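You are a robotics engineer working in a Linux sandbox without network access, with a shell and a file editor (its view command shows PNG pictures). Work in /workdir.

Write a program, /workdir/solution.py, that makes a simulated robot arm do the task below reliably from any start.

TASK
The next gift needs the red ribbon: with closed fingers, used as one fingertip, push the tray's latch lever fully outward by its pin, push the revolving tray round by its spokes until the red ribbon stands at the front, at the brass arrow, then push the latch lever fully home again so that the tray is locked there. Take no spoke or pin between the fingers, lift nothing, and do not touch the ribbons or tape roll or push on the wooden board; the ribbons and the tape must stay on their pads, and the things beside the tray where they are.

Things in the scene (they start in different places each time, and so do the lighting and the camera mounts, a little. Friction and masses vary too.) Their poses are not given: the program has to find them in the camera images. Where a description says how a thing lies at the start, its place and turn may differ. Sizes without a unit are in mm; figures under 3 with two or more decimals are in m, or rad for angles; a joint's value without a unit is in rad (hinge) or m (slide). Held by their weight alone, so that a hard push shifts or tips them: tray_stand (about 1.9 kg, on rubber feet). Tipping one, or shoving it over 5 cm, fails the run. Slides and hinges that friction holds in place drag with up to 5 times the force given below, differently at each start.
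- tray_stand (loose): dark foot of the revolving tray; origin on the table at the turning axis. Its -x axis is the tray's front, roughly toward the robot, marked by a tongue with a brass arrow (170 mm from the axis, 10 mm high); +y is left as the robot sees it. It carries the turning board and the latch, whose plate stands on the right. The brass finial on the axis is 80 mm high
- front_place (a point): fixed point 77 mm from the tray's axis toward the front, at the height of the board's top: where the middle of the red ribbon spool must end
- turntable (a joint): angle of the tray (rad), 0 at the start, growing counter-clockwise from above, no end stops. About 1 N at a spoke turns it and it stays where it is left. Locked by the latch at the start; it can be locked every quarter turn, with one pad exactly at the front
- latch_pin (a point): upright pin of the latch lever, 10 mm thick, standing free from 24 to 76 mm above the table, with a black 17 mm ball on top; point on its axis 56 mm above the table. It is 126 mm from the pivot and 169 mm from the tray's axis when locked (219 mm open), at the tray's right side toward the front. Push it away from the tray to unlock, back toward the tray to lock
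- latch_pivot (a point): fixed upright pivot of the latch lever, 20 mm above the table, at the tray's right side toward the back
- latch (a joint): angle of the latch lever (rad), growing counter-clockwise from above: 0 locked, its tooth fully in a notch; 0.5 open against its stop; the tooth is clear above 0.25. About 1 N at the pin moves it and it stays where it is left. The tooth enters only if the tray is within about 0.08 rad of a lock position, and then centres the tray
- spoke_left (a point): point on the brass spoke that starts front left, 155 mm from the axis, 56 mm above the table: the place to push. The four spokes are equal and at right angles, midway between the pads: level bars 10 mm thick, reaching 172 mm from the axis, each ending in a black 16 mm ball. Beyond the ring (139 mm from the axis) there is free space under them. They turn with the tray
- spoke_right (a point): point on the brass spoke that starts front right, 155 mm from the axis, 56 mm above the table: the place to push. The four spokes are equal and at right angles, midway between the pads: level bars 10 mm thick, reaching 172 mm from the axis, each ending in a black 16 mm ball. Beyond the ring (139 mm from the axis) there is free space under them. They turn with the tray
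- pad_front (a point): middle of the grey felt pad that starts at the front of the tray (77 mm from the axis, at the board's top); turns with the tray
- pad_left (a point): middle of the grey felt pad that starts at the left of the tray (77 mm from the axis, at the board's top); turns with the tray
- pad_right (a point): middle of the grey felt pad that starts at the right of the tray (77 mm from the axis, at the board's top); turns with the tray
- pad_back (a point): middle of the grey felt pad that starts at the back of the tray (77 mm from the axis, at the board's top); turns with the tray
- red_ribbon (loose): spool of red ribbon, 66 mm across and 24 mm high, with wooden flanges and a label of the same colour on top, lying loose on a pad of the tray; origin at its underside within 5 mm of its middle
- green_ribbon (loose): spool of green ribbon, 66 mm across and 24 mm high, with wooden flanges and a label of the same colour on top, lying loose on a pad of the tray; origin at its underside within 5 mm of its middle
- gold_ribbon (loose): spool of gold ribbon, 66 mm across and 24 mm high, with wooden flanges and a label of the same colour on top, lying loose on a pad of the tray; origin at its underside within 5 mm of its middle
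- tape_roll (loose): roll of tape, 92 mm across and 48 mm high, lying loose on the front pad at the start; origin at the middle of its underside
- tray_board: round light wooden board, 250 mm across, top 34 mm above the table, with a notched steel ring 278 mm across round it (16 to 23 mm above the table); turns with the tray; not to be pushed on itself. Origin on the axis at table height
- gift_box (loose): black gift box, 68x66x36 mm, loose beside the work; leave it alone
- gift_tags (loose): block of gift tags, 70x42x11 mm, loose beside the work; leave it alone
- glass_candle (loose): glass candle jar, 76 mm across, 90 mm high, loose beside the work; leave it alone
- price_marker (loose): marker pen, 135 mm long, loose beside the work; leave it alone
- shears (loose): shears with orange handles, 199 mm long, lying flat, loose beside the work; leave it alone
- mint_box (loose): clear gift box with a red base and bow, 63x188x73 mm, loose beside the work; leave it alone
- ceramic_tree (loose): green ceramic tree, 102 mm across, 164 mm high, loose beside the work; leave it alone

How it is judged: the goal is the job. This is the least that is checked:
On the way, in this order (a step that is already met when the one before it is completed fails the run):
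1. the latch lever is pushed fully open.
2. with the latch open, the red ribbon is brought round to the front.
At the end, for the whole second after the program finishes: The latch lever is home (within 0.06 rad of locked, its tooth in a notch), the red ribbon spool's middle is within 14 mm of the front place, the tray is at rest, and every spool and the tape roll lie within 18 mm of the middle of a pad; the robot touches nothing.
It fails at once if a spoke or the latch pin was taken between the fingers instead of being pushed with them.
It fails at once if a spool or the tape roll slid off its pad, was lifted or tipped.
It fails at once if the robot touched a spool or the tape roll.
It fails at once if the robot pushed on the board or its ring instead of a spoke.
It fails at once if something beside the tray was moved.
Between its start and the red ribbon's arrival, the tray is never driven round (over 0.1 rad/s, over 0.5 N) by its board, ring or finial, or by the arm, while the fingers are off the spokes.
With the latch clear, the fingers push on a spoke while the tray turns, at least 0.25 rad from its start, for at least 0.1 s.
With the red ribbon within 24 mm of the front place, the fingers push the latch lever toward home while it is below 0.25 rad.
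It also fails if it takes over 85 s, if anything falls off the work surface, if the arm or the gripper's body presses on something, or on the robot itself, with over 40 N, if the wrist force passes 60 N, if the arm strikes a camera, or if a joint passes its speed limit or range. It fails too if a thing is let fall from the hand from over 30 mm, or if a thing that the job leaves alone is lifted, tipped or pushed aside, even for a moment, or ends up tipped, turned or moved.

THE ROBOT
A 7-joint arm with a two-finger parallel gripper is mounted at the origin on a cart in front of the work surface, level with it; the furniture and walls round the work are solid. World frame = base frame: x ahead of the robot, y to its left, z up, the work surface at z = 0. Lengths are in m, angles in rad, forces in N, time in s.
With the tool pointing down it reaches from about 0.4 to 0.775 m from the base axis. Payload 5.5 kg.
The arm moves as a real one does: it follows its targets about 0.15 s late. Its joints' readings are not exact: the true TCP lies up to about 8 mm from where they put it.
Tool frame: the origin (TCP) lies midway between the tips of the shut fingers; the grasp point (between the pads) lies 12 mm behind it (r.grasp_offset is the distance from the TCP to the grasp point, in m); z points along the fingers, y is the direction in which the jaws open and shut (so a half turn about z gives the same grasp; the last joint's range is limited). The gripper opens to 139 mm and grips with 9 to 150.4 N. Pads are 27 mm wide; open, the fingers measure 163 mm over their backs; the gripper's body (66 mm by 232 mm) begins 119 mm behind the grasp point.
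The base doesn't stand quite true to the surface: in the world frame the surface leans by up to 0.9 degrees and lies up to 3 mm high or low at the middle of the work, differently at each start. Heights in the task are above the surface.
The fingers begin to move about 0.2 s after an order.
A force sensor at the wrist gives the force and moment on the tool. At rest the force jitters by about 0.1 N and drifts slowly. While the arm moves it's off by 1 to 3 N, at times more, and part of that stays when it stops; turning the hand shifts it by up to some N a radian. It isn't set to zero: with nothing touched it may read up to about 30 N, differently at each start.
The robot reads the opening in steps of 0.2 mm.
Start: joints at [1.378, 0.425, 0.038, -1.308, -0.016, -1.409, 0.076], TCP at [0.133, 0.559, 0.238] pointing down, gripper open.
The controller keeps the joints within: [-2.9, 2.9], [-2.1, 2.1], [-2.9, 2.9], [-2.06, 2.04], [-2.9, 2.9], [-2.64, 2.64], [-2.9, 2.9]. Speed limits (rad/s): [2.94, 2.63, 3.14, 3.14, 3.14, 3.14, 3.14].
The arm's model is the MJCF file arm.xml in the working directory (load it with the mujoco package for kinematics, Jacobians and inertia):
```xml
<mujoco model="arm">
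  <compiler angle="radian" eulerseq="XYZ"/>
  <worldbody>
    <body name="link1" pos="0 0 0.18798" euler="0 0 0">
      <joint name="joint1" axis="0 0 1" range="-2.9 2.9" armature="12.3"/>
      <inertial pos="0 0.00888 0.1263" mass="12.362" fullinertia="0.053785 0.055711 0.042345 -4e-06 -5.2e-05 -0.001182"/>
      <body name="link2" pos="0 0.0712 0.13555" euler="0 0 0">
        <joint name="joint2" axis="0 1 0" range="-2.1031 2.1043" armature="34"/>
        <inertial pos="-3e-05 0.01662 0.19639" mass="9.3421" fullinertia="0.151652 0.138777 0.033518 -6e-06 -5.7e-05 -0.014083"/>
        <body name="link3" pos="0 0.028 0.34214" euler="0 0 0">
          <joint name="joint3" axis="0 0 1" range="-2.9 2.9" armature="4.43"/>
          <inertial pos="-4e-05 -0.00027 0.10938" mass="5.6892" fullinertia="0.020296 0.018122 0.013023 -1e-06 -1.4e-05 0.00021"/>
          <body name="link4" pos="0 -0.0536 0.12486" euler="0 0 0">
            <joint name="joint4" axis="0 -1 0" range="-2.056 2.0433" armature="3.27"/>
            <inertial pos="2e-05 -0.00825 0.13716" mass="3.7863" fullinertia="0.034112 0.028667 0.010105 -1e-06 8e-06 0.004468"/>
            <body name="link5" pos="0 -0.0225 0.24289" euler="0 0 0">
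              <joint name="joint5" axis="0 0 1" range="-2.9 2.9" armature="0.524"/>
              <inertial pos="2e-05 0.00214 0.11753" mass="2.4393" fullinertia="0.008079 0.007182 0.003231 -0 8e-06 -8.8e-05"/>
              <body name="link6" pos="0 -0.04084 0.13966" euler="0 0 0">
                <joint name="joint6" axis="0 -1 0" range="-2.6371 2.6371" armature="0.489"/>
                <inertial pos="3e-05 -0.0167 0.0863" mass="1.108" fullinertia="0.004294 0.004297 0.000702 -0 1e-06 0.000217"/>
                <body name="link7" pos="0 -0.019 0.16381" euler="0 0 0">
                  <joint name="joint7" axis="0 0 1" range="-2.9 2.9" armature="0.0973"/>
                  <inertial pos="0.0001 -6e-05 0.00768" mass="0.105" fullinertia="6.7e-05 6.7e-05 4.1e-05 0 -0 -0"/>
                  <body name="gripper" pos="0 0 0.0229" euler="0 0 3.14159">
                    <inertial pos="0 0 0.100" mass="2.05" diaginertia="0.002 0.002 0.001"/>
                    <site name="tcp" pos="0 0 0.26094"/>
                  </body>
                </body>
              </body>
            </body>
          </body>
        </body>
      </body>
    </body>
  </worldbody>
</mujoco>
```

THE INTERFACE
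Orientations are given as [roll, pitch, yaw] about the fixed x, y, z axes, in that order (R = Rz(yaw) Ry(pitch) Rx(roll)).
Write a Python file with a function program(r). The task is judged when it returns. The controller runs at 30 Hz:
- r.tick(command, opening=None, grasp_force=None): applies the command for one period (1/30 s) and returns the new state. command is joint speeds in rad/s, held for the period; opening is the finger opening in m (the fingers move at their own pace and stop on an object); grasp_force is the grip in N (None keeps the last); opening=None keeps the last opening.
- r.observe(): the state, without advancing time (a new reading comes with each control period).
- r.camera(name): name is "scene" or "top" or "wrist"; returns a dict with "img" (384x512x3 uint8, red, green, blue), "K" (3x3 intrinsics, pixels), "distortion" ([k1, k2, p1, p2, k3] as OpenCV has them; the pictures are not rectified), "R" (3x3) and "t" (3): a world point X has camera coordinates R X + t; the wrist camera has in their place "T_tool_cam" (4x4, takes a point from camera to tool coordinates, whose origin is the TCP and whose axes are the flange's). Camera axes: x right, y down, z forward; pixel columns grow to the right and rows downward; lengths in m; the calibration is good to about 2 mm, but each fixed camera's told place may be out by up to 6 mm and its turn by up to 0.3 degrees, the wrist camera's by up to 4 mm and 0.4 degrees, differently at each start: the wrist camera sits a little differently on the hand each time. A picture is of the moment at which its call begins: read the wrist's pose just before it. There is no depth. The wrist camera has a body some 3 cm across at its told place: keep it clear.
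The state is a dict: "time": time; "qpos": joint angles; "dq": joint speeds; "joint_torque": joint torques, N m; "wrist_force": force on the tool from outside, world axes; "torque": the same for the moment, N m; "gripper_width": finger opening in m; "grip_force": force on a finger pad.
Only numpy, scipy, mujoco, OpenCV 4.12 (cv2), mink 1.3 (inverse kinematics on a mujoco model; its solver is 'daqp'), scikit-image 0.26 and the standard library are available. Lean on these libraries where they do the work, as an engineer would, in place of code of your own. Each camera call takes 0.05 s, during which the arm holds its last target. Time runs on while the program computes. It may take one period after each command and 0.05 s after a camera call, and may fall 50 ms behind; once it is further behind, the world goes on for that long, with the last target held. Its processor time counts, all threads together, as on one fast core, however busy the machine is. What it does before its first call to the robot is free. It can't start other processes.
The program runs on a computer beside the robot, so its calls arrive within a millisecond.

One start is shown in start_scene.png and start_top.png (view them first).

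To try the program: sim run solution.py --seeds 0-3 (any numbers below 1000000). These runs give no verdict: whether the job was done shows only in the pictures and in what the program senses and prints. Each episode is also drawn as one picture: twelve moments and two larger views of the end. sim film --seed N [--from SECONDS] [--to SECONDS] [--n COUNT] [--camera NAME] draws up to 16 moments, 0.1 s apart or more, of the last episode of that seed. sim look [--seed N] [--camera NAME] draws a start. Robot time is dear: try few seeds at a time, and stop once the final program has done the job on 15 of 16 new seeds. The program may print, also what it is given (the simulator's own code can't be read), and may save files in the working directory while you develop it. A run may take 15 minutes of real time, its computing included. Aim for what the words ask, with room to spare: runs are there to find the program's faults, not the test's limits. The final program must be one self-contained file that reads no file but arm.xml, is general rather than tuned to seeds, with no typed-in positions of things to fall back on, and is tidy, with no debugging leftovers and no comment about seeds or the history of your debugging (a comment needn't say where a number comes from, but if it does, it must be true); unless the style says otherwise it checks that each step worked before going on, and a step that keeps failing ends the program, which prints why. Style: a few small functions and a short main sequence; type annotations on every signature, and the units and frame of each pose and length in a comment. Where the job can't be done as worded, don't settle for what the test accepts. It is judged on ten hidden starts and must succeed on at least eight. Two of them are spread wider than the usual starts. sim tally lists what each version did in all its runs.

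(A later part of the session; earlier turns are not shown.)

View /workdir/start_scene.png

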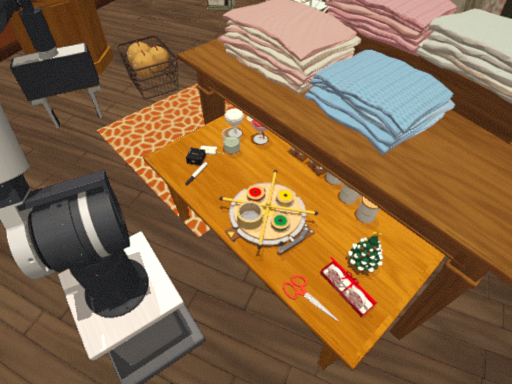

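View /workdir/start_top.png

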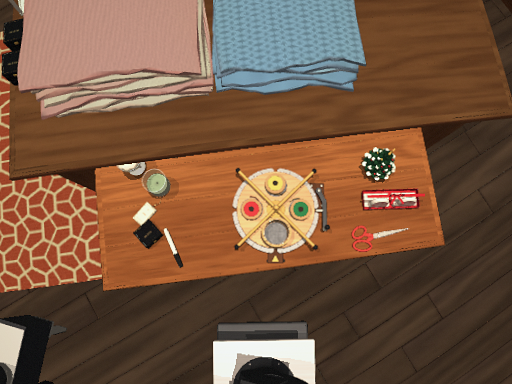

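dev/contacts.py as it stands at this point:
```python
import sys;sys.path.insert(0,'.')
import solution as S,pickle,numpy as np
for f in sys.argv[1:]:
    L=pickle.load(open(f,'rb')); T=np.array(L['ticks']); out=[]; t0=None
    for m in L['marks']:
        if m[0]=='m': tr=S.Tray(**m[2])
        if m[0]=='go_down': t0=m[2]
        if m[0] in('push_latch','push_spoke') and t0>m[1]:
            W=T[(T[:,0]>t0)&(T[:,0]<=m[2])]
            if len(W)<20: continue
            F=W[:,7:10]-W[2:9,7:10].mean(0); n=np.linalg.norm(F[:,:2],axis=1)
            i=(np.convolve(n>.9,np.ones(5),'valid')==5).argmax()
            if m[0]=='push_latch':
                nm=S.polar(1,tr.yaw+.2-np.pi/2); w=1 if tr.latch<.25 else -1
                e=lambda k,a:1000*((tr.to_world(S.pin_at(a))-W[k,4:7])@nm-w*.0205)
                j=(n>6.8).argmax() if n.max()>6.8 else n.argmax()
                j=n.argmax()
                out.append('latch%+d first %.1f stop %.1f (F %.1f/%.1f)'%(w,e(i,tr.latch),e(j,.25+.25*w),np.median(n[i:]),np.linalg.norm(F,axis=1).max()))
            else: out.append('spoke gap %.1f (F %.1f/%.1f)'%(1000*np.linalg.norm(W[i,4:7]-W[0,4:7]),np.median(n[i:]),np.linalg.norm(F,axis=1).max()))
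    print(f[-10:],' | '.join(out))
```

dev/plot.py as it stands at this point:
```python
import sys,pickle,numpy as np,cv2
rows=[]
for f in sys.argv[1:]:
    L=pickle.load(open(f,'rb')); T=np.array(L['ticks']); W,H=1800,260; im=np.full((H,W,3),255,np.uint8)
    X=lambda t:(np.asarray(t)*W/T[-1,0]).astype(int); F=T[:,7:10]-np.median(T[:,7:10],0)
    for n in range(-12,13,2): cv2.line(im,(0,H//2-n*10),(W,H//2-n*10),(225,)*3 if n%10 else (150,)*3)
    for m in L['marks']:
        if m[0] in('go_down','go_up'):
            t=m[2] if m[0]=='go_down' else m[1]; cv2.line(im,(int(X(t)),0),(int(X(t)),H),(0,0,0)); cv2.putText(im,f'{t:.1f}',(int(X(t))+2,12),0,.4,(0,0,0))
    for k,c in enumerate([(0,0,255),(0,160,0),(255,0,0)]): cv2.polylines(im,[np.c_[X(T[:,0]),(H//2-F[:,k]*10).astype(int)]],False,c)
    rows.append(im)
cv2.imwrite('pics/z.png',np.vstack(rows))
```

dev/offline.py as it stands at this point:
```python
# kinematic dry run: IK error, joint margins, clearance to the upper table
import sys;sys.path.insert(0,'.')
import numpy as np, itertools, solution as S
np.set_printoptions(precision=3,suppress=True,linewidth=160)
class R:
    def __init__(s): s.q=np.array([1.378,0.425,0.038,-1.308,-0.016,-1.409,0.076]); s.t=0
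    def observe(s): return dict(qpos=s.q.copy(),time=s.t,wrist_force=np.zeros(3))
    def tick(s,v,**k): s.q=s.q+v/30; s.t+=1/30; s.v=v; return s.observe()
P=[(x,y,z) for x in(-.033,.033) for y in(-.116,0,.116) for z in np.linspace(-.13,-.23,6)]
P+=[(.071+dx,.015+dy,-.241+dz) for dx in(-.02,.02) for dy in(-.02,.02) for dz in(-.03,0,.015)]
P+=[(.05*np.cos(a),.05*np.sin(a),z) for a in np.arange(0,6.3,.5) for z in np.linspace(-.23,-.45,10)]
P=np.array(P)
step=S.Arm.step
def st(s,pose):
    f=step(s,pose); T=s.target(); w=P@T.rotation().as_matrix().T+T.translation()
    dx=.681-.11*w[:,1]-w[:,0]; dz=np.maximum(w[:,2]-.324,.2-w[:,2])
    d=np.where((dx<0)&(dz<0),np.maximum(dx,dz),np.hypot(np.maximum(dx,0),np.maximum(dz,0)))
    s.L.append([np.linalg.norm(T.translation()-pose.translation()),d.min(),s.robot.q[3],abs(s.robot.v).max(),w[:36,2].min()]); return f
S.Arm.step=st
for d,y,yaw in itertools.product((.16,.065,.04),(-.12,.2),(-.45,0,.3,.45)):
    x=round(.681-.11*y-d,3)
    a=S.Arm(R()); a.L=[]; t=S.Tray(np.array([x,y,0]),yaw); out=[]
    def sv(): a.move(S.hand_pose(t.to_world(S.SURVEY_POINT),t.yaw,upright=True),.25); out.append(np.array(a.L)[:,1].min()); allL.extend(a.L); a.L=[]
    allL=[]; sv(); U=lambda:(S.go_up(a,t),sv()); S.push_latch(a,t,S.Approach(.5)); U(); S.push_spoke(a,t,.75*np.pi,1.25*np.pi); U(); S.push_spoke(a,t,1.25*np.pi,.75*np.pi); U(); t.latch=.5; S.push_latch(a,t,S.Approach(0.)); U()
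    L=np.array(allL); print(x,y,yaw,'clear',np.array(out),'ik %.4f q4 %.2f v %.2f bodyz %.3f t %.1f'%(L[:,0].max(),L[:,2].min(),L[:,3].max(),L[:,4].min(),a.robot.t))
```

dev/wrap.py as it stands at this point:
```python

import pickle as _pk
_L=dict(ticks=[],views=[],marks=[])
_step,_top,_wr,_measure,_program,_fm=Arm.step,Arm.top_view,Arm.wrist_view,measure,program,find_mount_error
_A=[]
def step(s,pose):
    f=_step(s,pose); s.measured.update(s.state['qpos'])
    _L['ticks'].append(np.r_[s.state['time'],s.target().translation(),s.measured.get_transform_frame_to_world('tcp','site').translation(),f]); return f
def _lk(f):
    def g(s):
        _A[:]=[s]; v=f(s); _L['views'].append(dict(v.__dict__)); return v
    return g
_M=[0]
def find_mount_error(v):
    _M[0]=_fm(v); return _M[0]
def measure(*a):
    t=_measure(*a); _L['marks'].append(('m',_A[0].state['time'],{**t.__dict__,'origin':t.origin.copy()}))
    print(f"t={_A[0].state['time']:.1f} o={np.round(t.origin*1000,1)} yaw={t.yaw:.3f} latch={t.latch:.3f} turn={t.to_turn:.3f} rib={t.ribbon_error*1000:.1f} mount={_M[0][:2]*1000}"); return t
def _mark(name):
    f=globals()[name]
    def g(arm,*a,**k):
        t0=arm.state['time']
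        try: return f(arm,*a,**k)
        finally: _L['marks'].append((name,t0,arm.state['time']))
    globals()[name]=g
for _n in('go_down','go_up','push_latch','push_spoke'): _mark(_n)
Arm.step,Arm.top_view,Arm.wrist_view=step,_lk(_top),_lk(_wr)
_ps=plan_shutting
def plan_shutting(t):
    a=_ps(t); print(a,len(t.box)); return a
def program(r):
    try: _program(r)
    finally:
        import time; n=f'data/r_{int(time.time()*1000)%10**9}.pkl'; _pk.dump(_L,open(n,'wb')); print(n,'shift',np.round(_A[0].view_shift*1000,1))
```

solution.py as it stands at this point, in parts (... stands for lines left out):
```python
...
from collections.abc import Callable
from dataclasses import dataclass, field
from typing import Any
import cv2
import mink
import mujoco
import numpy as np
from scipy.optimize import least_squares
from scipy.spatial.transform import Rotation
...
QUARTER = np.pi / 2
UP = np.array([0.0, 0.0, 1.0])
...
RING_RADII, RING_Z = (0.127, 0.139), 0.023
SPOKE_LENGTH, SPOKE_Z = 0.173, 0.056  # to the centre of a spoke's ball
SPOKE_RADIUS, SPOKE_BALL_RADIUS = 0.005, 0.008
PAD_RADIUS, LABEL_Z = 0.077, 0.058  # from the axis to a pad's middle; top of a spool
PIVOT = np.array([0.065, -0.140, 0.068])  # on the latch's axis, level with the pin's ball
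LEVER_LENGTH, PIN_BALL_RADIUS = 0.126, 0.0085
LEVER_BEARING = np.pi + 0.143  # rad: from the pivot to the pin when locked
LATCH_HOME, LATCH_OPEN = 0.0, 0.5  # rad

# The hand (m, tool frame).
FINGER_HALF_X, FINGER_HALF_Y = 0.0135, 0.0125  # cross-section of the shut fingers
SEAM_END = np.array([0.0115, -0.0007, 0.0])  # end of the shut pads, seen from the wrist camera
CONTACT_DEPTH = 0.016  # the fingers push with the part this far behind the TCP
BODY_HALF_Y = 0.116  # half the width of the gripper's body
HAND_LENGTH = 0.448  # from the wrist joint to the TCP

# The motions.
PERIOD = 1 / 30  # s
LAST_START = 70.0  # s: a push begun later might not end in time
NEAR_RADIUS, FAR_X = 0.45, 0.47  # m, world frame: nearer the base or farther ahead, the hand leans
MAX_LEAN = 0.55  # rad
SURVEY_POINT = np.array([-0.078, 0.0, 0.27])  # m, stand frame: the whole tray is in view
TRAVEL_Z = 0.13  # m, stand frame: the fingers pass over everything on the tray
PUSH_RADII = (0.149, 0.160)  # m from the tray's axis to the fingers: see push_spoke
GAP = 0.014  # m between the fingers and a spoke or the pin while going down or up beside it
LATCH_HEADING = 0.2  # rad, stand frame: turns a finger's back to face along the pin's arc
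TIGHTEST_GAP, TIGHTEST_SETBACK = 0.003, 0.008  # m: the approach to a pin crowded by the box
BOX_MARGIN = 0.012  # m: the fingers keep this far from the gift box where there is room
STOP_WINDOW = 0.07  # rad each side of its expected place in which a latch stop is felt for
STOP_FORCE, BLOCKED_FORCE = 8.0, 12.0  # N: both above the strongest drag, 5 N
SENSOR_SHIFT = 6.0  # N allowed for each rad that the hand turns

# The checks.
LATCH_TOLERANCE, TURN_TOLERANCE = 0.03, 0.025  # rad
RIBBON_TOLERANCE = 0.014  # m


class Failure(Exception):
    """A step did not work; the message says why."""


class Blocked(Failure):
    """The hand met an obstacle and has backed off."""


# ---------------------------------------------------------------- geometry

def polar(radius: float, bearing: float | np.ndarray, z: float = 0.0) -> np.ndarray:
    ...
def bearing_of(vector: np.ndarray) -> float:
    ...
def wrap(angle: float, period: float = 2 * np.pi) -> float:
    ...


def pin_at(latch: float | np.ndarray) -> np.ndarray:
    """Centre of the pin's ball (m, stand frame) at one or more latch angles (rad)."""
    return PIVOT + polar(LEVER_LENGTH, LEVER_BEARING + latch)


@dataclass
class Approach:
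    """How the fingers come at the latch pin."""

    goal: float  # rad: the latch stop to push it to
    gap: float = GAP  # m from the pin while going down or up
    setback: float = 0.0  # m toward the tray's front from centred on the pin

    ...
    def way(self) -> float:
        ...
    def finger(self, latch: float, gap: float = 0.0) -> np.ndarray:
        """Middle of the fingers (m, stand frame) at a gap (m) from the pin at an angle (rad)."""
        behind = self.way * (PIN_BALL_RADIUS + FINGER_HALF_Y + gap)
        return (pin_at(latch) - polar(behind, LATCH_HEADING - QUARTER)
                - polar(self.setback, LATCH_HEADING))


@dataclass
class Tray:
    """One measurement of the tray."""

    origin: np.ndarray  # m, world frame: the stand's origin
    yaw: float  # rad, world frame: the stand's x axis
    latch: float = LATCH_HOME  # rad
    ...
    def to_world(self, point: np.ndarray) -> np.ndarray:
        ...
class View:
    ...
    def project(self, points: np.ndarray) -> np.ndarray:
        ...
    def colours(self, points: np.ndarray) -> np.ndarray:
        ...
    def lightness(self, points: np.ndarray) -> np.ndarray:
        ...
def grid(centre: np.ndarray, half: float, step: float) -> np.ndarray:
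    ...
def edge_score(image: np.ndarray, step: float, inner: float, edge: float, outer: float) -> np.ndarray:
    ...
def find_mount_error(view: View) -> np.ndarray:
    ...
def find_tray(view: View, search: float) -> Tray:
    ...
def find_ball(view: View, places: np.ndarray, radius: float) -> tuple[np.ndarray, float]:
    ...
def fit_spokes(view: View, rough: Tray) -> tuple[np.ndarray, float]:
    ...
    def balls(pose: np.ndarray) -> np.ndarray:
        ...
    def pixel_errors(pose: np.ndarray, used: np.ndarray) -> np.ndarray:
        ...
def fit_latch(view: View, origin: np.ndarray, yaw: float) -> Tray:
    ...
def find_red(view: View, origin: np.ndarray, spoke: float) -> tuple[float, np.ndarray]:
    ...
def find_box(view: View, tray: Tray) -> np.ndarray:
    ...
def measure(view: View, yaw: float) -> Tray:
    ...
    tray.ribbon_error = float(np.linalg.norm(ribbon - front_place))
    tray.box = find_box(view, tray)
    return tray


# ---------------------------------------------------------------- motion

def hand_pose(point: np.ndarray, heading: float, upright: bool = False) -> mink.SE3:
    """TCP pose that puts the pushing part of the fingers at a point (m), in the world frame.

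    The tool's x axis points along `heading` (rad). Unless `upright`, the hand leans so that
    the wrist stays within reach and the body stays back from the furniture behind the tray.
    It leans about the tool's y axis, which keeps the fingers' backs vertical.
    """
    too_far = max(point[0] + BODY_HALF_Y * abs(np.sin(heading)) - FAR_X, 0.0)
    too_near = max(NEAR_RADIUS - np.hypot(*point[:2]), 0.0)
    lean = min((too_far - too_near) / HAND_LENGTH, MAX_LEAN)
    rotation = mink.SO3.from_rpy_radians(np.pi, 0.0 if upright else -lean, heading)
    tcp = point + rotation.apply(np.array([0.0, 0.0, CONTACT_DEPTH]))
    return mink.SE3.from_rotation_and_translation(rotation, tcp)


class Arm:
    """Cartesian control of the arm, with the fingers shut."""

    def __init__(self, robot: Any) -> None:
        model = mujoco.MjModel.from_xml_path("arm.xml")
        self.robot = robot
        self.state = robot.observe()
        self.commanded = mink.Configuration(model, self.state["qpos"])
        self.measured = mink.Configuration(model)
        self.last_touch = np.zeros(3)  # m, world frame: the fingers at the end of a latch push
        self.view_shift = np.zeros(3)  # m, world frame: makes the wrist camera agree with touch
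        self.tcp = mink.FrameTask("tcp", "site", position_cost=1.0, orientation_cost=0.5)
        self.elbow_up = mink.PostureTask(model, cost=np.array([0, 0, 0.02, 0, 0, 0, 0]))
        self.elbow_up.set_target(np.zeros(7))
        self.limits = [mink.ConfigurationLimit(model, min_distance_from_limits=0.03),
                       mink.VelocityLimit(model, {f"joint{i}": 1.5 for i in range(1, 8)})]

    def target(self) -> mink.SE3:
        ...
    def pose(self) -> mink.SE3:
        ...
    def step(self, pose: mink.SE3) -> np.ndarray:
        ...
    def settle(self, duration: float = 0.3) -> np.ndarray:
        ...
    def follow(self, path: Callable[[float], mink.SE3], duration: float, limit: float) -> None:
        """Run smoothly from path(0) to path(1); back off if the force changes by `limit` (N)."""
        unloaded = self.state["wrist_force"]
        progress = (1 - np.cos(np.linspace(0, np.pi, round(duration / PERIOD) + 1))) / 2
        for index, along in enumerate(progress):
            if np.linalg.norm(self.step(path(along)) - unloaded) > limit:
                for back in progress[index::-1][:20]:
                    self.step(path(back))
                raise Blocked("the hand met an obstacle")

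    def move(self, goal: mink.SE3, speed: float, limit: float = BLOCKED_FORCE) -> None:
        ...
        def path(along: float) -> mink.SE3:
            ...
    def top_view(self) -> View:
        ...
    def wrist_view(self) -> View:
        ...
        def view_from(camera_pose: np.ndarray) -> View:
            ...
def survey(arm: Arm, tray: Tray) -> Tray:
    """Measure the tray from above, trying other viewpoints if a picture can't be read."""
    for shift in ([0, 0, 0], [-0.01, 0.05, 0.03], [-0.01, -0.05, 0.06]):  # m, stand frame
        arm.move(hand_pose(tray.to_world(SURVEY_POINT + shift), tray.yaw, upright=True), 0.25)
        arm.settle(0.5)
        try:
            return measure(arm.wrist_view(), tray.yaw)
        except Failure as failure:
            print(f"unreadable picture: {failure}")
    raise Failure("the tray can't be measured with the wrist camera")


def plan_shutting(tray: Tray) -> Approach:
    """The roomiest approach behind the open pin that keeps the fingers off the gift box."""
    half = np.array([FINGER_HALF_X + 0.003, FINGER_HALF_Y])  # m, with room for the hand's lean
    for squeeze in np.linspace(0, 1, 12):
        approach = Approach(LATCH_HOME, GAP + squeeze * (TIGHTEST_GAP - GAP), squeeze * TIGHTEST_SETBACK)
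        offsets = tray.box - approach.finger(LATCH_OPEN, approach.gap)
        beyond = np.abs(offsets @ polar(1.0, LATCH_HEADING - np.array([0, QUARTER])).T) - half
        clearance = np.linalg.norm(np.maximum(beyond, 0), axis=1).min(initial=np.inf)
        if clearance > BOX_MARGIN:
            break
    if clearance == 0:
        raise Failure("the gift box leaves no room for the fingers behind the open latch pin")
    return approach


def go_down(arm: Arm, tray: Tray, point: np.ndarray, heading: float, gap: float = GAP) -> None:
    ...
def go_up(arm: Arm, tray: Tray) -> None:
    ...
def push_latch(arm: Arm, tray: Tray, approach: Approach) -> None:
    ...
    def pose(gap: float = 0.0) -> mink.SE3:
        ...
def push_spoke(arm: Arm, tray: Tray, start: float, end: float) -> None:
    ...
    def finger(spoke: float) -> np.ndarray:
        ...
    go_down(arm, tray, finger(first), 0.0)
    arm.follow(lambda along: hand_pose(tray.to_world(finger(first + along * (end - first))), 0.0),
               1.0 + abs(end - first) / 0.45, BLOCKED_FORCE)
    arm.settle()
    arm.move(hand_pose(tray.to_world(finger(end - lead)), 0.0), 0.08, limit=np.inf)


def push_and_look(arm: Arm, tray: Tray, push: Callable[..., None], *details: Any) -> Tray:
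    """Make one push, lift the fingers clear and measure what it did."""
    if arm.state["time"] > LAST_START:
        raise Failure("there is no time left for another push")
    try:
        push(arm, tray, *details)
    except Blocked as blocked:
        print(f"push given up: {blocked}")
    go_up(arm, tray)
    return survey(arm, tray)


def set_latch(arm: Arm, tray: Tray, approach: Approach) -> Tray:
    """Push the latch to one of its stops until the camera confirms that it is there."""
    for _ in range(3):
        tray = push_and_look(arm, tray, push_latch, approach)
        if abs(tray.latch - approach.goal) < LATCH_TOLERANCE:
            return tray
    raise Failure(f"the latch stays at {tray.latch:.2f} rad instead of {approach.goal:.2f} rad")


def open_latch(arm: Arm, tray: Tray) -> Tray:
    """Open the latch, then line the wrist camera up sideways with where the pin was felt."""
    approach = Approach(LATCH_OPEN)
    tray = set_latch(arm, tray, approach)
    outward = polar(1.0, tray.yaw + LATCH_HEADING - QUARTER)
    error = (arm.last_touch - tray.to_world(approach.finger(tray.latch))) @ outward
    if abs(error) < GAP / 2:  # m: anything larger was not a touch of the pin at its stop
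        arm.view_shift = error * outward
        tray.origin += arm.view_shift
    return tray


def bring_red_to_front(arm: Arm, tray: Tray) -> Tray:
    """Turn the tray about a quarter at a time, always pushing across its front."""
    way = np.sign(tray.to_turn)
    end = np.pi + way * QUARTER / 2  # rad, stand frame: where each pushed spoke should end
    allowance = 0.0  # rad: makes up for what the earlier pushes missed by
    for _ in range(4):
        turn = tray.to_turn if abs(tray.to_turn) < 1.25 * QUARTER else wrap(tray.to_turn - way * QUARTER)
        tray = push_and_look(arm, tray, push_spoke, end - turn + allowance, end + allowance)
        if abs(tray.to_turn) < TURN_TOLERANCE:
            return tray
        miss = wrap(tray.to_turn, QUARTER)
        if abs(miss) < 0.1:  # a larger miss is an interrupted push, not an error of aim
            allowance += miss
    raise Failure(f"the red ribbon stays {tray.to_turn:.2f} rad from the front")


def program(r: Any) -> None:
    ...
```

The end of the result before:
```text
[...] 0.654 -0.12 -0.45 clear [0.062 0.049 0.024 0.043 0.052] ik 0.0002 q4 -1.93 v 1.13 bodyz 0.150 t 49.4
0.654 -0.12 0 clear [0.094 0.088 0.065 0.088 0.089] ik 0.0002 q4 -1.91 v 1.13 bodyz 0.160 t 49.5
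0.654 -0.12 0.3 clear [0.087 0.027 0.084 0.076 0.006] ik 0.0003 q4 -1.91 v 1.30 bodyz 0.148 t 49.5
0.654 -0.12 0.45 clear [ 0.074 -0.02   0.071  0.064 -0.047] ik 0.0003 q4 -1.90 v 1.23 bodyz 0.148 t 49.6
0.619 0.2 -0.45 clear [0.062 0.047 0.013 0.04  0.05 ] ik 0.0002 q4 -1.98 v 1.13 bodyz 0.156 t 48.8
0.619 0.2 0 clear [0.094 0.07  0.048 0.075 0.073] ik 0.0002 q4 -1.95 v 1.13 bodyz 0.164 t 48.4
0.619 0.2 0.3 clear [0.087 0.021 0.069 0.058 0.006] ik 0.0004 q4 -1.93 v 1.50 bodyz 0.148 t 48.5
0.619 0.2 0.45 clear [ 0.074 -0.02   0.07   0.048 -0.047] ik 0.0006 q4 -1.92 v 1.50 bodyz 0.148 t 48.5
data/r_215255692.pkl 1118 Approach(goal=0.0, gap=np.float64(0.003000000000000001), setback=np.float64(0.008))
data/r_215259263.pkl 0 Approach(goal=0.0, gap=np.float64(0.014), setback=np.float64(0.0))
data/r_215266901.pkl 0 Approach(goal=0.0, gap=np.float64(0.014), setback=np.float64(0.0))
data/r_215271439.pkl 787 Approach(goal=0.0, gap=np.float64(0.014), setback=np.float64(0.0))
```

```bash
cd /workdir; sed -i '/^BOX_MARGIN/d; s/if clearance > BOX_MARGIN:/if clearance > approach.gap + 0.002:/; s/"""The roomiest approach behind the open pin that keeps the fingers off the gift box."""/"""An approach behind the open pin that shares the room between it and the gift box."""/' solution.py; mv data/r_* data/old; cat solution.py dev/wrap.py > dev/logged.py; sim run dev/logged.py --seeds 25,120,30,197,162; python dev/contacts.py data/r_*; python dev/plot.py $(ls -S data/r_* | head -4)
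```

View /workdir/pics/z.png

```text
seed 25: ran (41.53 s, 0.05 s of it while the program computed)
  peaks (forces smoothed over 0.04 s; joint_speed as a share of its limit): {'wrist_N': 11.67, 'joint_speed': 0.31}
  printed:
    t=4.1 o=[ 592.8 -128.7    1. ] yaw=-0.077 latch=0.005 turn=1.569 rib=108.1 mount=[-1.5  -3.25]
    Approach(goal=0.0, gap=np.float64(0.006), setback=np.float64(0.005818181818181819)) 1118
    t=15.8 o=[ 592.6 -128.3    0.6] yaw=-0.077 latch=0.508 turn=1.568 rib=107.9 mount=[-1.5  -3.25]
    t=27.1 o=[ 592.7 -130.3    1.4] yaw=-0.075 latch=0.507 turn=0.005 rib=3.3 mount=[-1.25 -3.  ]
    t=40.2 o=[ 592.7 -130.1    1.1] yaw=-0.076 latch=0.005 turn=0.004 rib=3.1 mount=[-1.25 -3.  ]
    done: latch at 0.005 rad, red ribbon 0.0031 m from the front place
    data/r_216209867.pkl shift [ 0.3 -2.1  0. ]
seed 120: ran (41.18 s, 0.13 s of it while the program computed)
  peaks (forces smoothed over 0.04 s; joint_speed as a share of its limit): {'wrist_N': 11.27, 'joint_speed': 0.3}
  printed:
    t=3.9 o=[569.6 -43.3  -3.8] yaw=0.090 latch=0.005 turn=1.568 rib=108.5 mount=[ 1.75 -2.  ]
    Approach(goal=0.0, gap=np.float64(0.006), setback=np.float64(0.005818181818181819)) 967
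    t=15.5 o=[569.5 -43.3  -3.9] yaw=0.087 latch=0.517 turn=1.565 rib=108.2 mount=[ 1.75 -2.  ]
    t=26.9 o=[569.9 -44.5  -4.3] yaw=0.087 latch=0.516 turn=0.013 rib=1.9 mount=[ 1.75 -2.  ]
    t=39.8 o=[570.  -44.5  -4. ] yaw=0.089 latch=0.006 turn=0.016 rib=1.9 mount=[ 1.75 -2.  ]
    done: latch at 0.006 rad, red ribbon 0.0019 m from the front place
    data/r_216209879.pkl shift [ 0.3 -1.1  0. ]
seed 30: ran (65.9 s)
  peaks (forces smoothed over 0.04 s; joint_speed as a share of its limit): {'wrist_N': 38.5, 'joint_speed': 0.3}
  printed:
    t=3.9 o=[567.7 -58.9  -3.3] yaw=0.050 latch=0.010 turn=3.133 rib=153.6 mount=[-1.25 -0.25]
    Approach(goal=0.0, gap=np.float64(0.003000000000000001), setback=np.float64(0.008)) 1225
    t=15.6 o=[567.  -59.3  -2.2] yaw=0.050 latch=0.510 turn=3.132 rib=153.5 mount=[-0.75 -0.25]
    t=27.0 o=[567.6 -61.4  -2.6] yaw=0.053 latch=0.509 turn=1.579 rib=110.8 mount=[-0.75 -0.25]
    t=38.5 o=[567.5 -61.4  -2.8] yaw=0.050 latch=0.511 turn=-0.006 rib=2.5 mount=[-0.75 -0.25]
    push given up: the hand met an obstacle
    t=47.2 o=[567.6 -61.3  -2.5] yaw=0.053 latch=0.509 turn=-0.003 rib=2.9 mount=[-0.75  0.  ]
    push given up: the hand met an obstacle
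    t=55.9 o=[567.5 -61.1  -2.8] yaw=0.052 latch=0.510 turn=-0.002 rib=2.7 mount=[-0.75  0.  ]
    push given up: the hand met an obstacle
    t=64.5 o=[567.6 -61.5  -2.5] yaw=0.052 latch=0.510 turn=-0.003 rib=2.9 mount=[-0.75 -0.25]
    stopped: the latch stays at 0.51 rad instead of 0.00 rad
    data/r_216230134.pkl shift [ 0.6 -2.3  0. ]
seed 197: ran (5.32 s, 0.05 s of it while the program computed)
  peaks (forces smoothed over 0.04 s; joint_speed as a share of its limit): {'wrist_N': 1.15, 'joint_speed': 0.28}
  printed:
    t=3.9 o=[612.6 -37.5  -2.6] yaw=0.069 latch=0.005 turn=1.570 rib=107.3 mount=[ 2.25 -1.5 ]
    stopped: the gift box leaves no room for the fingers behind the open latch pin
    data/r_216175676.pkl shift [0. 0. 0.]
seed 162: ran (5.43 s)
  peaks (forces smoothed over 0.04 s; joint_speed as a share of its limit): {'wrist_N': 1.09, 'joint_speed': 0.3}
  printed:
    t=4.1 o=[592.7 -98.1  -4.1] yaw=0.185 latch=0.006 turn=3.139 rib=153.8 mount=[ 5.  -1.5]
    stopped: the gift box leaves no room for the fingers behind the open latch pin
    data/r_216185951.pkl shift [0. 0. 0.]
seed 25 drawn, picture: /workdir/pics/film_18_25.png
seed 30 drawn, picture: /workdir/pics/film_18_30.png
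seed 120 drawn, picture: /workdir/pics/film_18_120.png
seed 162 drawn, picture: /workdir/pics/film_18_162.png
seed 197 drawn, picture: /workdir/pics/film_18_197.png
5 run
175676.pkl 
185951.pkl 
209867.pkl latch+1 first -1.4 stop -2.2 (F 2.2/11.7) | spoke gap 18.4 (F 2.1/3.2) | latch-1 first 0.1 stop -0.1 (F 2.9/11.4)
209879.pkl latch+1 first -1.1 stop -2.4 (F 4.6/11.8) | spoke gap 18.8 (F 4.0/5.7) | latch-1 first -0.2 stop -1.4 (F 5.8/11.3)
230134.pkl latch+1 first -1.6 stop -3.3 (F 4.1/11.9) | spoke gap 19.1 (F 3.8/5.7) | spoke gap 17.6 (F 3.5/6.0)
```

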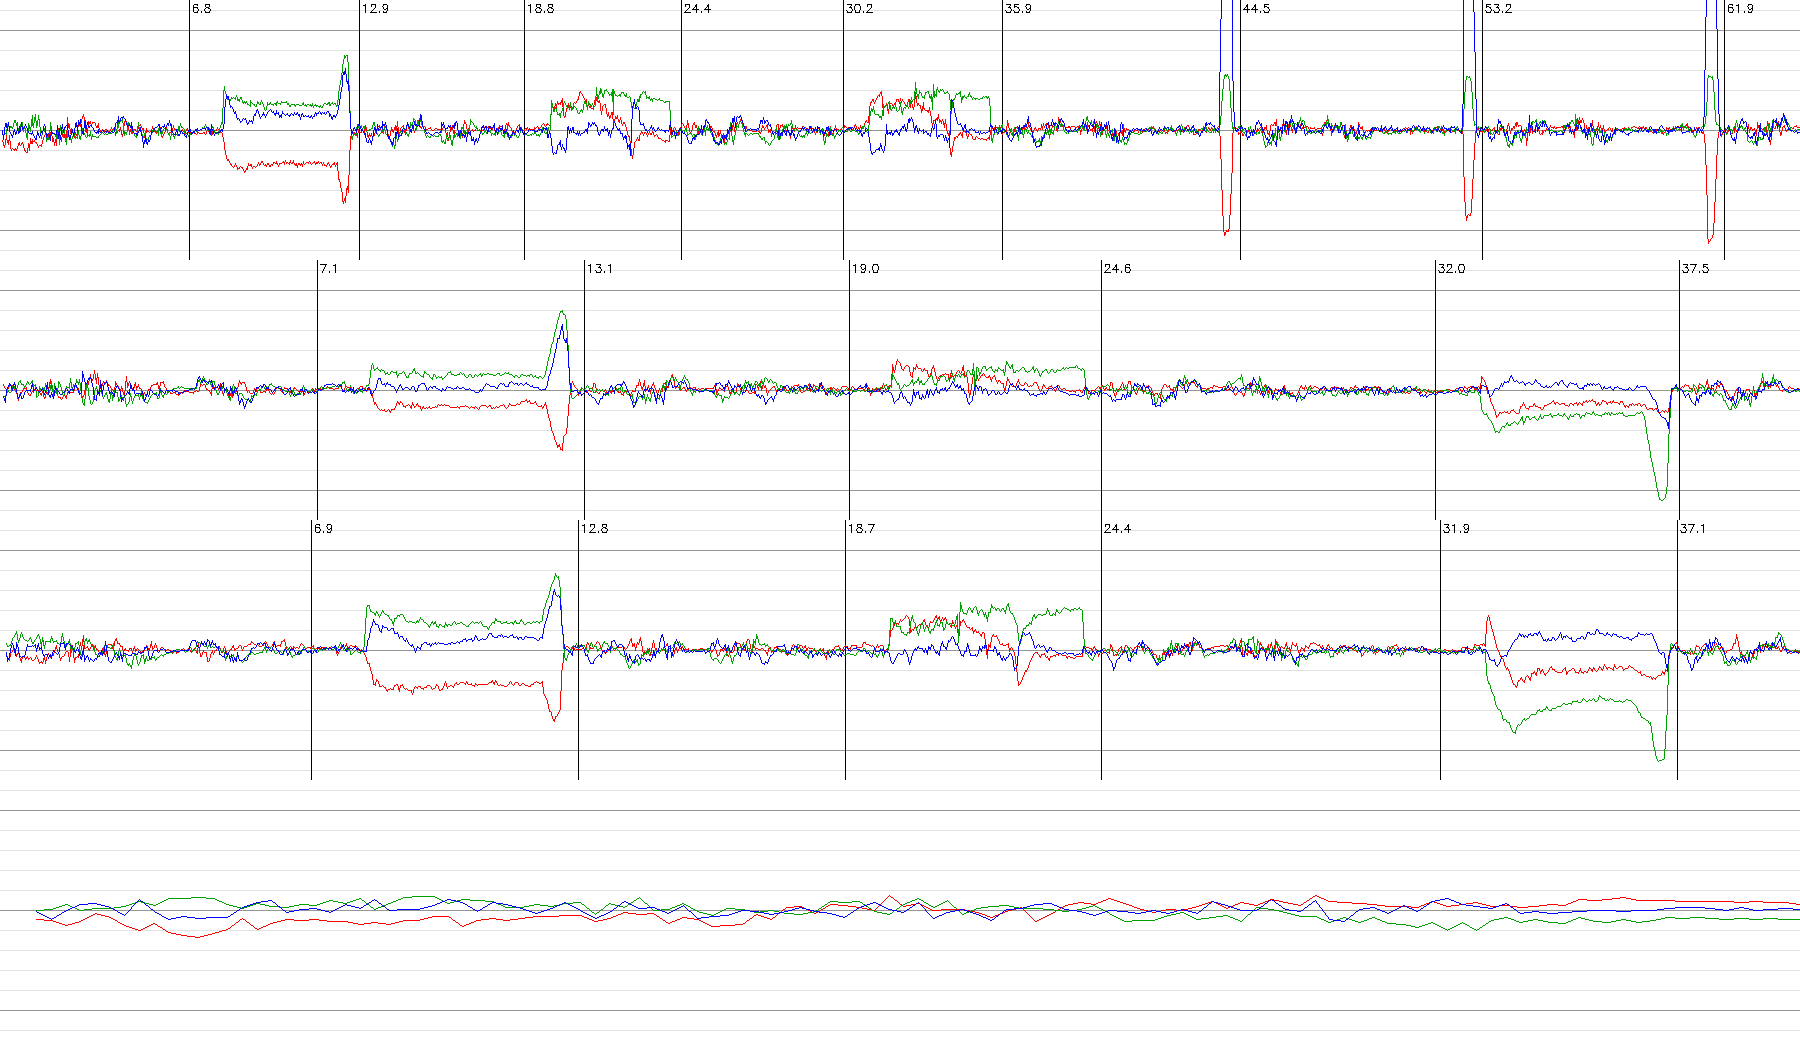

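```bash
cd /workdir; python - <<'E'
s=open('solution.py').read()
def rep(a,b):
    global s
    assert s.count(a)==1,(a,s.count(a)); s=s.replace(a,b)
def cut(a,b,new):
    global s
    i=s.index(a);j=s.index(b,i); s=s[:i]+new+s[j:]
cut('@dataclass\nclass Approach:','@dataclass\nclass Tray:','')
cut('TIGHTEST_GAP, TIGHT','STOP_WINDOW =','')
rep('''
# The hand (m, tool frame).''','''BOX_HEIGHT = 0.073  # of the clear gift box, which may stand close behind the open pin

# The hand (m, tool frame).''')
rep('''RIBBON_TOLERANCE = 0.014  # m
''','''RIBBON_TOLERANCE = 0.014  # m
GOOD_CLEARANCE, LEAST_CLEARANCE = 0.008, 0.002  # m between the fingers and the gift box
''')
cut('def hand_pose(','class Arm:','''def hand_rotation(point: np.ndarray, heading: float, tilt: float = 0.0) -> mink.SO3:
    """The tool's orientation for pushing at a point (m), in the world frame.

    Its x axis points along `heading` (rad). It leans about its y axis, so that the wrist stays
    within reach and the body stays back from the furniture behind the tray. `tilt` (rad) tips
    the top of the hand to the left; without it the fingers' backs are vertical.
    """
    too_far = max(point[0] + BODY_HALF_Y * abs(np.sin(heading)) - FAR_X, 0.0)
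    too_near = max(NEAR_RADIUS - np.hypot(*point[:2]), 0.0)
    lean = min((too_far - too_near) / HAND_LENGTH, MAX_LEAN)
    return mink.SO3.from_rpy_radians(np.pi - tilt, -lean, heading)


def place_tool(rotation: mink.SO3, tool_point: np.ndarray, point: np.ndarray) -> mink.SE3:
    """TCP pose (world frame) that brings a tool-frame point (m) to a world point (m)."""
    return mink.SE3.from_rotation_and_translation(rotation, point - rotation.apply(tool_point))


@dataclass(frozen=True)
class Approach:
    """How the fingers come at the latch pin."""

    goal: float  # rad: the latch stop to push it to
    gap: float = GAP  # m from the pin's ball while going down or up
    setback: float = 0.0  # m, tool x: from the middle of a finger's back to the ball
    depth: float = CONTACT_DEPTH  # m, tool z: from the ball to the fingertips
    tilt: float = 0.0  # rad: see hand_rotation

    @property
    def way(self) -> float:
        """+1 for opening, -1 for shutting."""
        return 1.0 if self.goal == LATCH_OPEN else -1.0

    def pose(self, tray: Tray, latch: float, gap: float = 0.0) -> mink.SE3:
        """TCP pose (world frame) at a gap (m) from the pin, for a latch angle (rad)."""
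        ball = tray.to_world(pin_at(latch))
        ahead = self.way * (FINGER_HALF_Y + gap + PIN_BALL_RADIUS)
        return place_tool(hand_rotation(ball, tray.yaw + LATCH_HEADING, self.tilt),
                          np.array([self.setback, ahead, -self.depth]), ball)


OPENING = Approach(LATCH_OPEN)
# From the roomiest to the tightest. The tilted ones hold the fingertips' outer edge above the box.
SHUTTING = (Approach(LATCH_HOME),
            Approach(LATCH_HOME, gap=0.006, setback=0.005),
            Approach(LATCH_HOME, gap=0.004, depth=0.005, tilt=0.55),
            Approach(LATCH_HOME, gap=0.003, setback=0.005, depth=0.003, tilt=0.6),
            Approach(LATCH_HOME, gap=0.003, setback=-0.005, depth=0.003, tilt=0.6))


''')
rep('''        self.last_touch = np.zeros(3)  # m, world frame: the fingers at''','''        self.last_touch = np.zeros(3)  # m, world frame: the TCP at''')
rep('''    for shift in ([0, 0, 0], [-0.01, 0.05, 0.03], [-0.01, -0.05, 0.06]):  # m, stand frame
        arm.move(hand_pose(tray.to_world(SURVEY_POINT + shift), tray.yaw, upright=True), 0.25)
''','''    upright = mink.SO3.from_rpy_radians(np.pi, 0.0, tray.yaw)
    for shift in ([0, 0, 0], [-0.01, 0.05, 0.03], [-0.01, -0.05, 0.06]):  # m, stand frame
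        arm.move(place_tool(upright, np.zeros(3), tray.to_world(SURVEY_POINT + shift)), 0.25)
''')
rep("SURVEY_POINT = np.array([-0.078, 0.0, 0.27])  # m, stand frame: the whole tray is in view","SURVEY_POINT = np.array([-0.078, 0.0, 0.254])  # m, stand frame: TCP with the whole tray in view")
rep("TRAVEL_Z = 0.13  # m, stand frame: the fingers pass over","TRAVEL_Z = 0.114  # m, stand frame: here the TCP passes over")
cut('def plan_shutting(','def push_and_look(','''def box_clearance(tray: Tray, approach: Approach) -> float:
    """Distance (m) from the gift box to the fingers once they are down behind the open pin."""
    heights = np.linspace(BOX_HEIGHT - 0.03, BOX_HEIGHT, 11)
    box = tray.to_world((tray.box + heights[:, None, None] * UP).reshape(-1, 3))
    tool = approach.pose(tray, LATCH_OPEN, approach.gap)
    x, y, z = ((box - tool.translation()) @ tool.rotation().as_matrix()).T
    beyond = np.maximum([np.abs(x) - FINGER_HALF_X, np.abs(y) - FINGER_HALF_Y, z], 0.0)
    return float(np.linalg.norm(beyond, axis=0).min(initial=np.inf))


def plan_shutting(tray: Tray) -> Approach:
    """The first approach that is well clear of the gift box, or else the clearest."""
    best = max(SHUTTING, key=lambda approach: min(box_clearance(tray, approach), GOOD_CLEARANCE))
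    if box_clearance(tray, best) < LEAST_CLEARANCE:
        raise Failure("the gift box leaves no room for the fingers behind the open latch pin")
    return best


def at_travel_height(tray: Tray, pose: mink.SE3) -> mink.SE3:
    """A TCP pose (world frame) raised straight up to the travelling height, if it is below."""
    rise = tray.origin[2] + TRAVEL_Z - pose.translation()[2]
    return mink.SE3.from_translation(max(rise, 0.0) * UP) @ pose


def go_down(arm: Arm, tray: Tray, pose: mink.SE3, gap: float) -> None:
    """Lower the TCP to a pose (world frame); the narrower the gap (m) there, the slower."""
    arm.move(at_travel_height(tray, pose), 0.2)
    arm.move(pose, 4 * gap)


def push_latch(arm: Arm, tray: Tray, approach: Approach) -> None:
    """Push the pin along its arc until the lever is felt to meet its stop."""
    way, angle = approach.way, tray.latch
    go_down(arm, tray, approach.pose(tray, angle, approach.gap), approach.gap)
    unloaded = arm.settle()
    arm.move(approach.pose(tray, angle), 0.05)
    while (left := way * (approach.goal - angle)) > -STOP_WINDOW:
        angle += way * PERIOD * np.interp(left, [STOP_WINDOW, 0.2], [0.05, 0.25])  # rad/s
        along_arc = polar(way, tray.yaw + LEVER_BEARING + angle + QUARTER)
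        load = (unloaded - arm.step(approach.pose(tray, angle))) @ along_arc
        if load > (STOP_FORCE if left < STOP_WINDOW else BLOCKED_FORCE):
            break
    arm.last_touch = arm.pose().translation()
    arm.move(approach.pose(tray, angle, approach.gap + 0.002), 0.08, limit=np.inf)


def spoke_pose(tray: Tray, spoke: float, way: float) -> mink.SE3:
    """TCP pose (world frame) for pushing a spoke at a bearing (rad, stand frame); `way` is +-1.

    The hand stays square to the robot, which keeps its wide body off the furniture. The more
    squarely a finger's back meets the spoke, the nearer the tray's axis it runs, so that its
    outer corner doesn't wedge on the spoke's ball.
    """
    square, aslant, _ = np.abs(polar(1.0, tray.yaw + spoke))
    radius = np.interp(aslant, [0, 1], PUSH_RADII)
    behind = SPOKE_RADIUS + square * FINGER_HALF_Y + aslant * FINGER_HALF_X
    point = tray.to_world(polar(radius, spoke - way * np.arcsin(behind / radius), SPOKE_Z))
    return place_tool(hand_rotation(point, 0.0), np.array([0.0, 0.0, -CONTACT_DEPTH]), point)


def push_spoke(arm: Arm, tray: Tray, start: float, end: float) -> None:
    """Push the spoke at bearing `start` round to `end` (rad, stand frame)."""
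    way = np.sign(end - start)
    lead = way * GAP / PUSH_RADII[0]
    first = start - lead
    go_down(arm, tray, spoke_pose(tray, first, way), GAP)
    arm.follow(lambda along: spoke_pose(tray, first + along * (end - first), way),
               1.0 + abs(end - first) / 0.45, BLOCKED_FORCE)
    arm.settle()
    arm.move(spoke_pose(tray, end - lead, way), 0.08, limit=np.inf)


''')
rep("see push_spoke","see spoke_pose")
cut('''    try:
        push(arm''','def set_latch(','''    try:
        push(arm, tray, *details)
    finally:
        arm.move(at_travel_height(tray, arm.target()), 0.15)
    return survey(arm, tray)


''')
cut('class Blocked(','# ------','')
rep('raise Blocked("the hand met an obstacle")','raise Failure("the hand met an obstacle and backed off")')
rep('''    approach = Approach(LATCH_OPEN)
    tray = set_latch(arm, tray, approach)
''','''    tray = set_latch(arm, tray, OPENING)
''')
rep("tray.to_world(approach.finger(tray.latch))","OPENING.pose(tray, tray.latch).translation()")
cut('''        miss = wrap(''','''    raise Failure(f"the red ribbon stays''','''        allowance += np.clip(wrap(tray.to_turn, QUARTER), -0.08, 0.08)
''')
open('solution.py','w').write(s)
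s=open('dev/offline.py').read()
s=s.replace("S.hand_pose(t.to_world(S.SURVEY_POINT),t.yaw,upright=True)","S.place_tool(S.mink.SO3.from_rpy_radians(np.pi,0,t.yaw),np.zeros(3),t.to_world(S.SURVEY_POINT))").replace("S.go_up(a,t)","a.move(S.at_travel_height(t,a.target()),.15)").replace("S.push_latch(a,t,S.Approach(0.)); U()","S.push_latch(a,t,S.Approach(0.)); U(); S.push_latch(a,t,S.SHUTTING[3]); U()").replace("(-.12,.2)","(-.15,.0)").replace("(.16,.065,.04)","(.16,.1,.065)")
open('dev/offline.py','w').write(s)
s=open('dev/wrap.py').read().replace("'go_up',","").replace("print(a,len(t.box))","print('approach',SHUTTING.index(a),[round(1000*box_clearance(t,k),1) for k in SHUTTING])")
open('dev/wrap.py','w').write(s)
E
python dev/offline.py; python - <<'E'
import sys;sys.path.insert(0,'.')
import solution as S,pickle,glob,numpy as np
for f in sorted(glob.glob('data/r_*')):
    D=pickle.load(open(f,'rb')); t=S.measure(S.View(**D['views'][1]),S.find_tray(S.View(**D['views'][0]),.35).yaw); print(f,len(t.box),[round(1000*S.box_clearance(t,k),1) for k in S.SHUTTING+(S.Approach(0,.003,.008),)])
    if '230134' in f:
        T=np.array(D['ticks']);i=np.argmax((T[:,0]>41)&(T[:,9]-np.median(T[:,9])>3));print('hit z',T[i,6]-t.origin[2],S.Approach(0).pose(t,.5).rotation().as_rpy_radians())
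print(S.SHUTTING[2].pose(t,.5).rotation().as_matrix())
E
```

```text
0.537 -0.15 -0.45 clear [0.149 0.149 0.093 0.126 0.149 0.148] ik 0.0006 q4 -2.03 v 1.13 bodyz 0.119 t 62.7
0.537 -0.15 0 clear [0.202 0.152 0.135 0.165 0.149 0.162] ik 0.0029 q4 -2.03 v 1.50 bodyz 0.115 t 63.1
0.537 -0.15 0.3 clear [0.192 0.121 0.159 0.138 0.103 0.17 ] ik 0.0045 q4 -2.03 v 1.50 bodyz 0.103 t 63.2
0.537 -0.15 0.45 clear [0.175 0.085 0.157 0.128 0.06  0.144] ik 0.0020 q4 -2.03 v 1.50 bodyz 0.098 t 63.4
0.521 0.0 -0.45 clear [0.149 0.149 0.084 0.125 0.149 0.145] ik 0.0004 q4 -2.03 v 1.13 bodyz 0.117 t 62.4
0.521 0.0 0 clear [0.201 0.143 0.135 0.16  0.14  0.151] ik 0.0036 q4 -2.03 v 1.50 bodyz 0.116 t 62.5
0.521 0.0 0.3 clear [0.192 0.116 0.155 0.13  0.099 0.149] ik 0.0147 q4 -2.03 v 1.50 bodyz 0.104 t 62.8
0.521 0.0 0.45 clear [0.174 0.081 0.157 0.119 0.056 0.123] ik 0.0147 q4 -2.03 v 1.50 bodyz 0.103 t 63.7
0.598 -0.15 -0.45 clear [0.097 0.096 0.062 0.092 0.097 0.091] ik 0.0003 q4 -1.97 v 1.13 bodyz 0.116 t 62.9
0.598 -0.15 0 clear [0.145 0.121 0.097 0.125 0.118 0.129] ik 0.0026 q4 -2.03 v 1.50 bodyz 0.108 t 63.2
0.598 -0.15 0.3 clear [0.136 0.075 0.118 0.107 0.057 0.125] ik 0.0103 q4 -2.03 v 1.50 bodyz 0.096 t 63.5
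0.598 -0.15 0.45 clear [0.119 0.036 0.119 0.097 0.01  0.099] ik 0.0088 q4 -2.01 v 1.50 bodyz 0.092 t 63.7
0.581 0.0 -0.45 clear [0.097 0.096 0.054 0.084 0.097 0.091] ik 0.0002 q4 -1.96 v 1.13 bodyz 0.117 t 62.3
0.581 0.0 0 clear [0.145 0.113 0.089 0.119 0.11  0.118] ik 0.0050 q4 -2.03 v 1.50 bodyz 0.110 t 62.7
0.581 0.0 0.3 clear [0.136 0.072 0.113 0.099 0.054 0.113] ik 0.0107 q4 -2.03 v 1.50 bodyz 0.100 t 63.1
0.581 0.0 0.45 clear [0.12  0.036 0.115 0.089 0.01  0.08 ] ik 0.0176 q4 -2.03 v 1.50 bodyz 0.095 t 64.0
0.633 -0.15 -0.45 clear [0.073 0.067 0.045 0.063 0.07  0.059] ik 0.0004 q4 -1.96 v 1.13 bodyz 0.112 t 63.0
0.633 -0.15 0 clear [0.114 0.104 0.079 0.106 0.101 0.107] ik 0.0029 q4 -2.03 v 1.50 bodyz 0.104 t 63.4
0.633 -0.15 0.3 clear [0.106 0.048 0.1   0.09  0.03  0.076] ik 0.1025 q4 -2.03 v 1.50 bodyz 0.092 t 63.6
0.633 -0.15 0.45 clear [ 0.091  0.005  0.09   0.08  -0.025  0.064] ik 0.0156 q4 -1.95 v 1.50 bodyz 0.092 t 63.8
0.616 0.0 -0.45 clear [0.073 0.067 0.037 0.062 0.07  0.059] ik 0.0002 q4 -1.95 v 1.13 bodyz 0.114 t 62.4
0.616 0.0 0 clear [0.114 0.096 0.071 0.099 0.093 0.098] ik 0.0058 q4 -2.03 v 1.50 bodyz 0.106 t 62.8
0.616 0.0 0.3 clear [0.106 0.047 0.092 0.082 0.027 0.08 ] ik 0.0739 q4 -2.03 v 1.50 bodyz 0.101 t 63.4
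0.616 0.0 0.45 clear [ 0.091  0.005  0.09   0.071 -0.024  0.046] ik 0.0377 q4 -2.03 v 1.50 bodyz 0.095 t 63.7
data/r_216175676.pkl 1105 [0.0, 0.0, 4.1, 5.6, 9.5, 0.0]
data/r_216185951.pkl 1487 [0.0, 0.0, 0.0, 0.0, 1.6, 0.0]
data/r_216209867.pkl 1118 [2.3, 8.1, 14.4, 20.2, 16.0, 11.6]
data/r_216209879.pkl 967 [0.4, 8.4, 15.9, 19.3, 19.7, 11.4]
data/r_216230134.pkl 1225 [0.0, 0.0, 11.1, 15.0, 15.0, 1.6]
hit z 0.07671277121515528 RollPitchYaw(roll=np.float64(3.141592653589793), pitch=np.float64(-0.226264961310701), yaw=np.float64(0.24998590121784078))
[[ 0.94421932  0.09729193  0.31461749]
 [ 0.24108459 -0.85503338 -0.45912541]
 [ 0.22433926  0.50936451 -0.83079462]]
```

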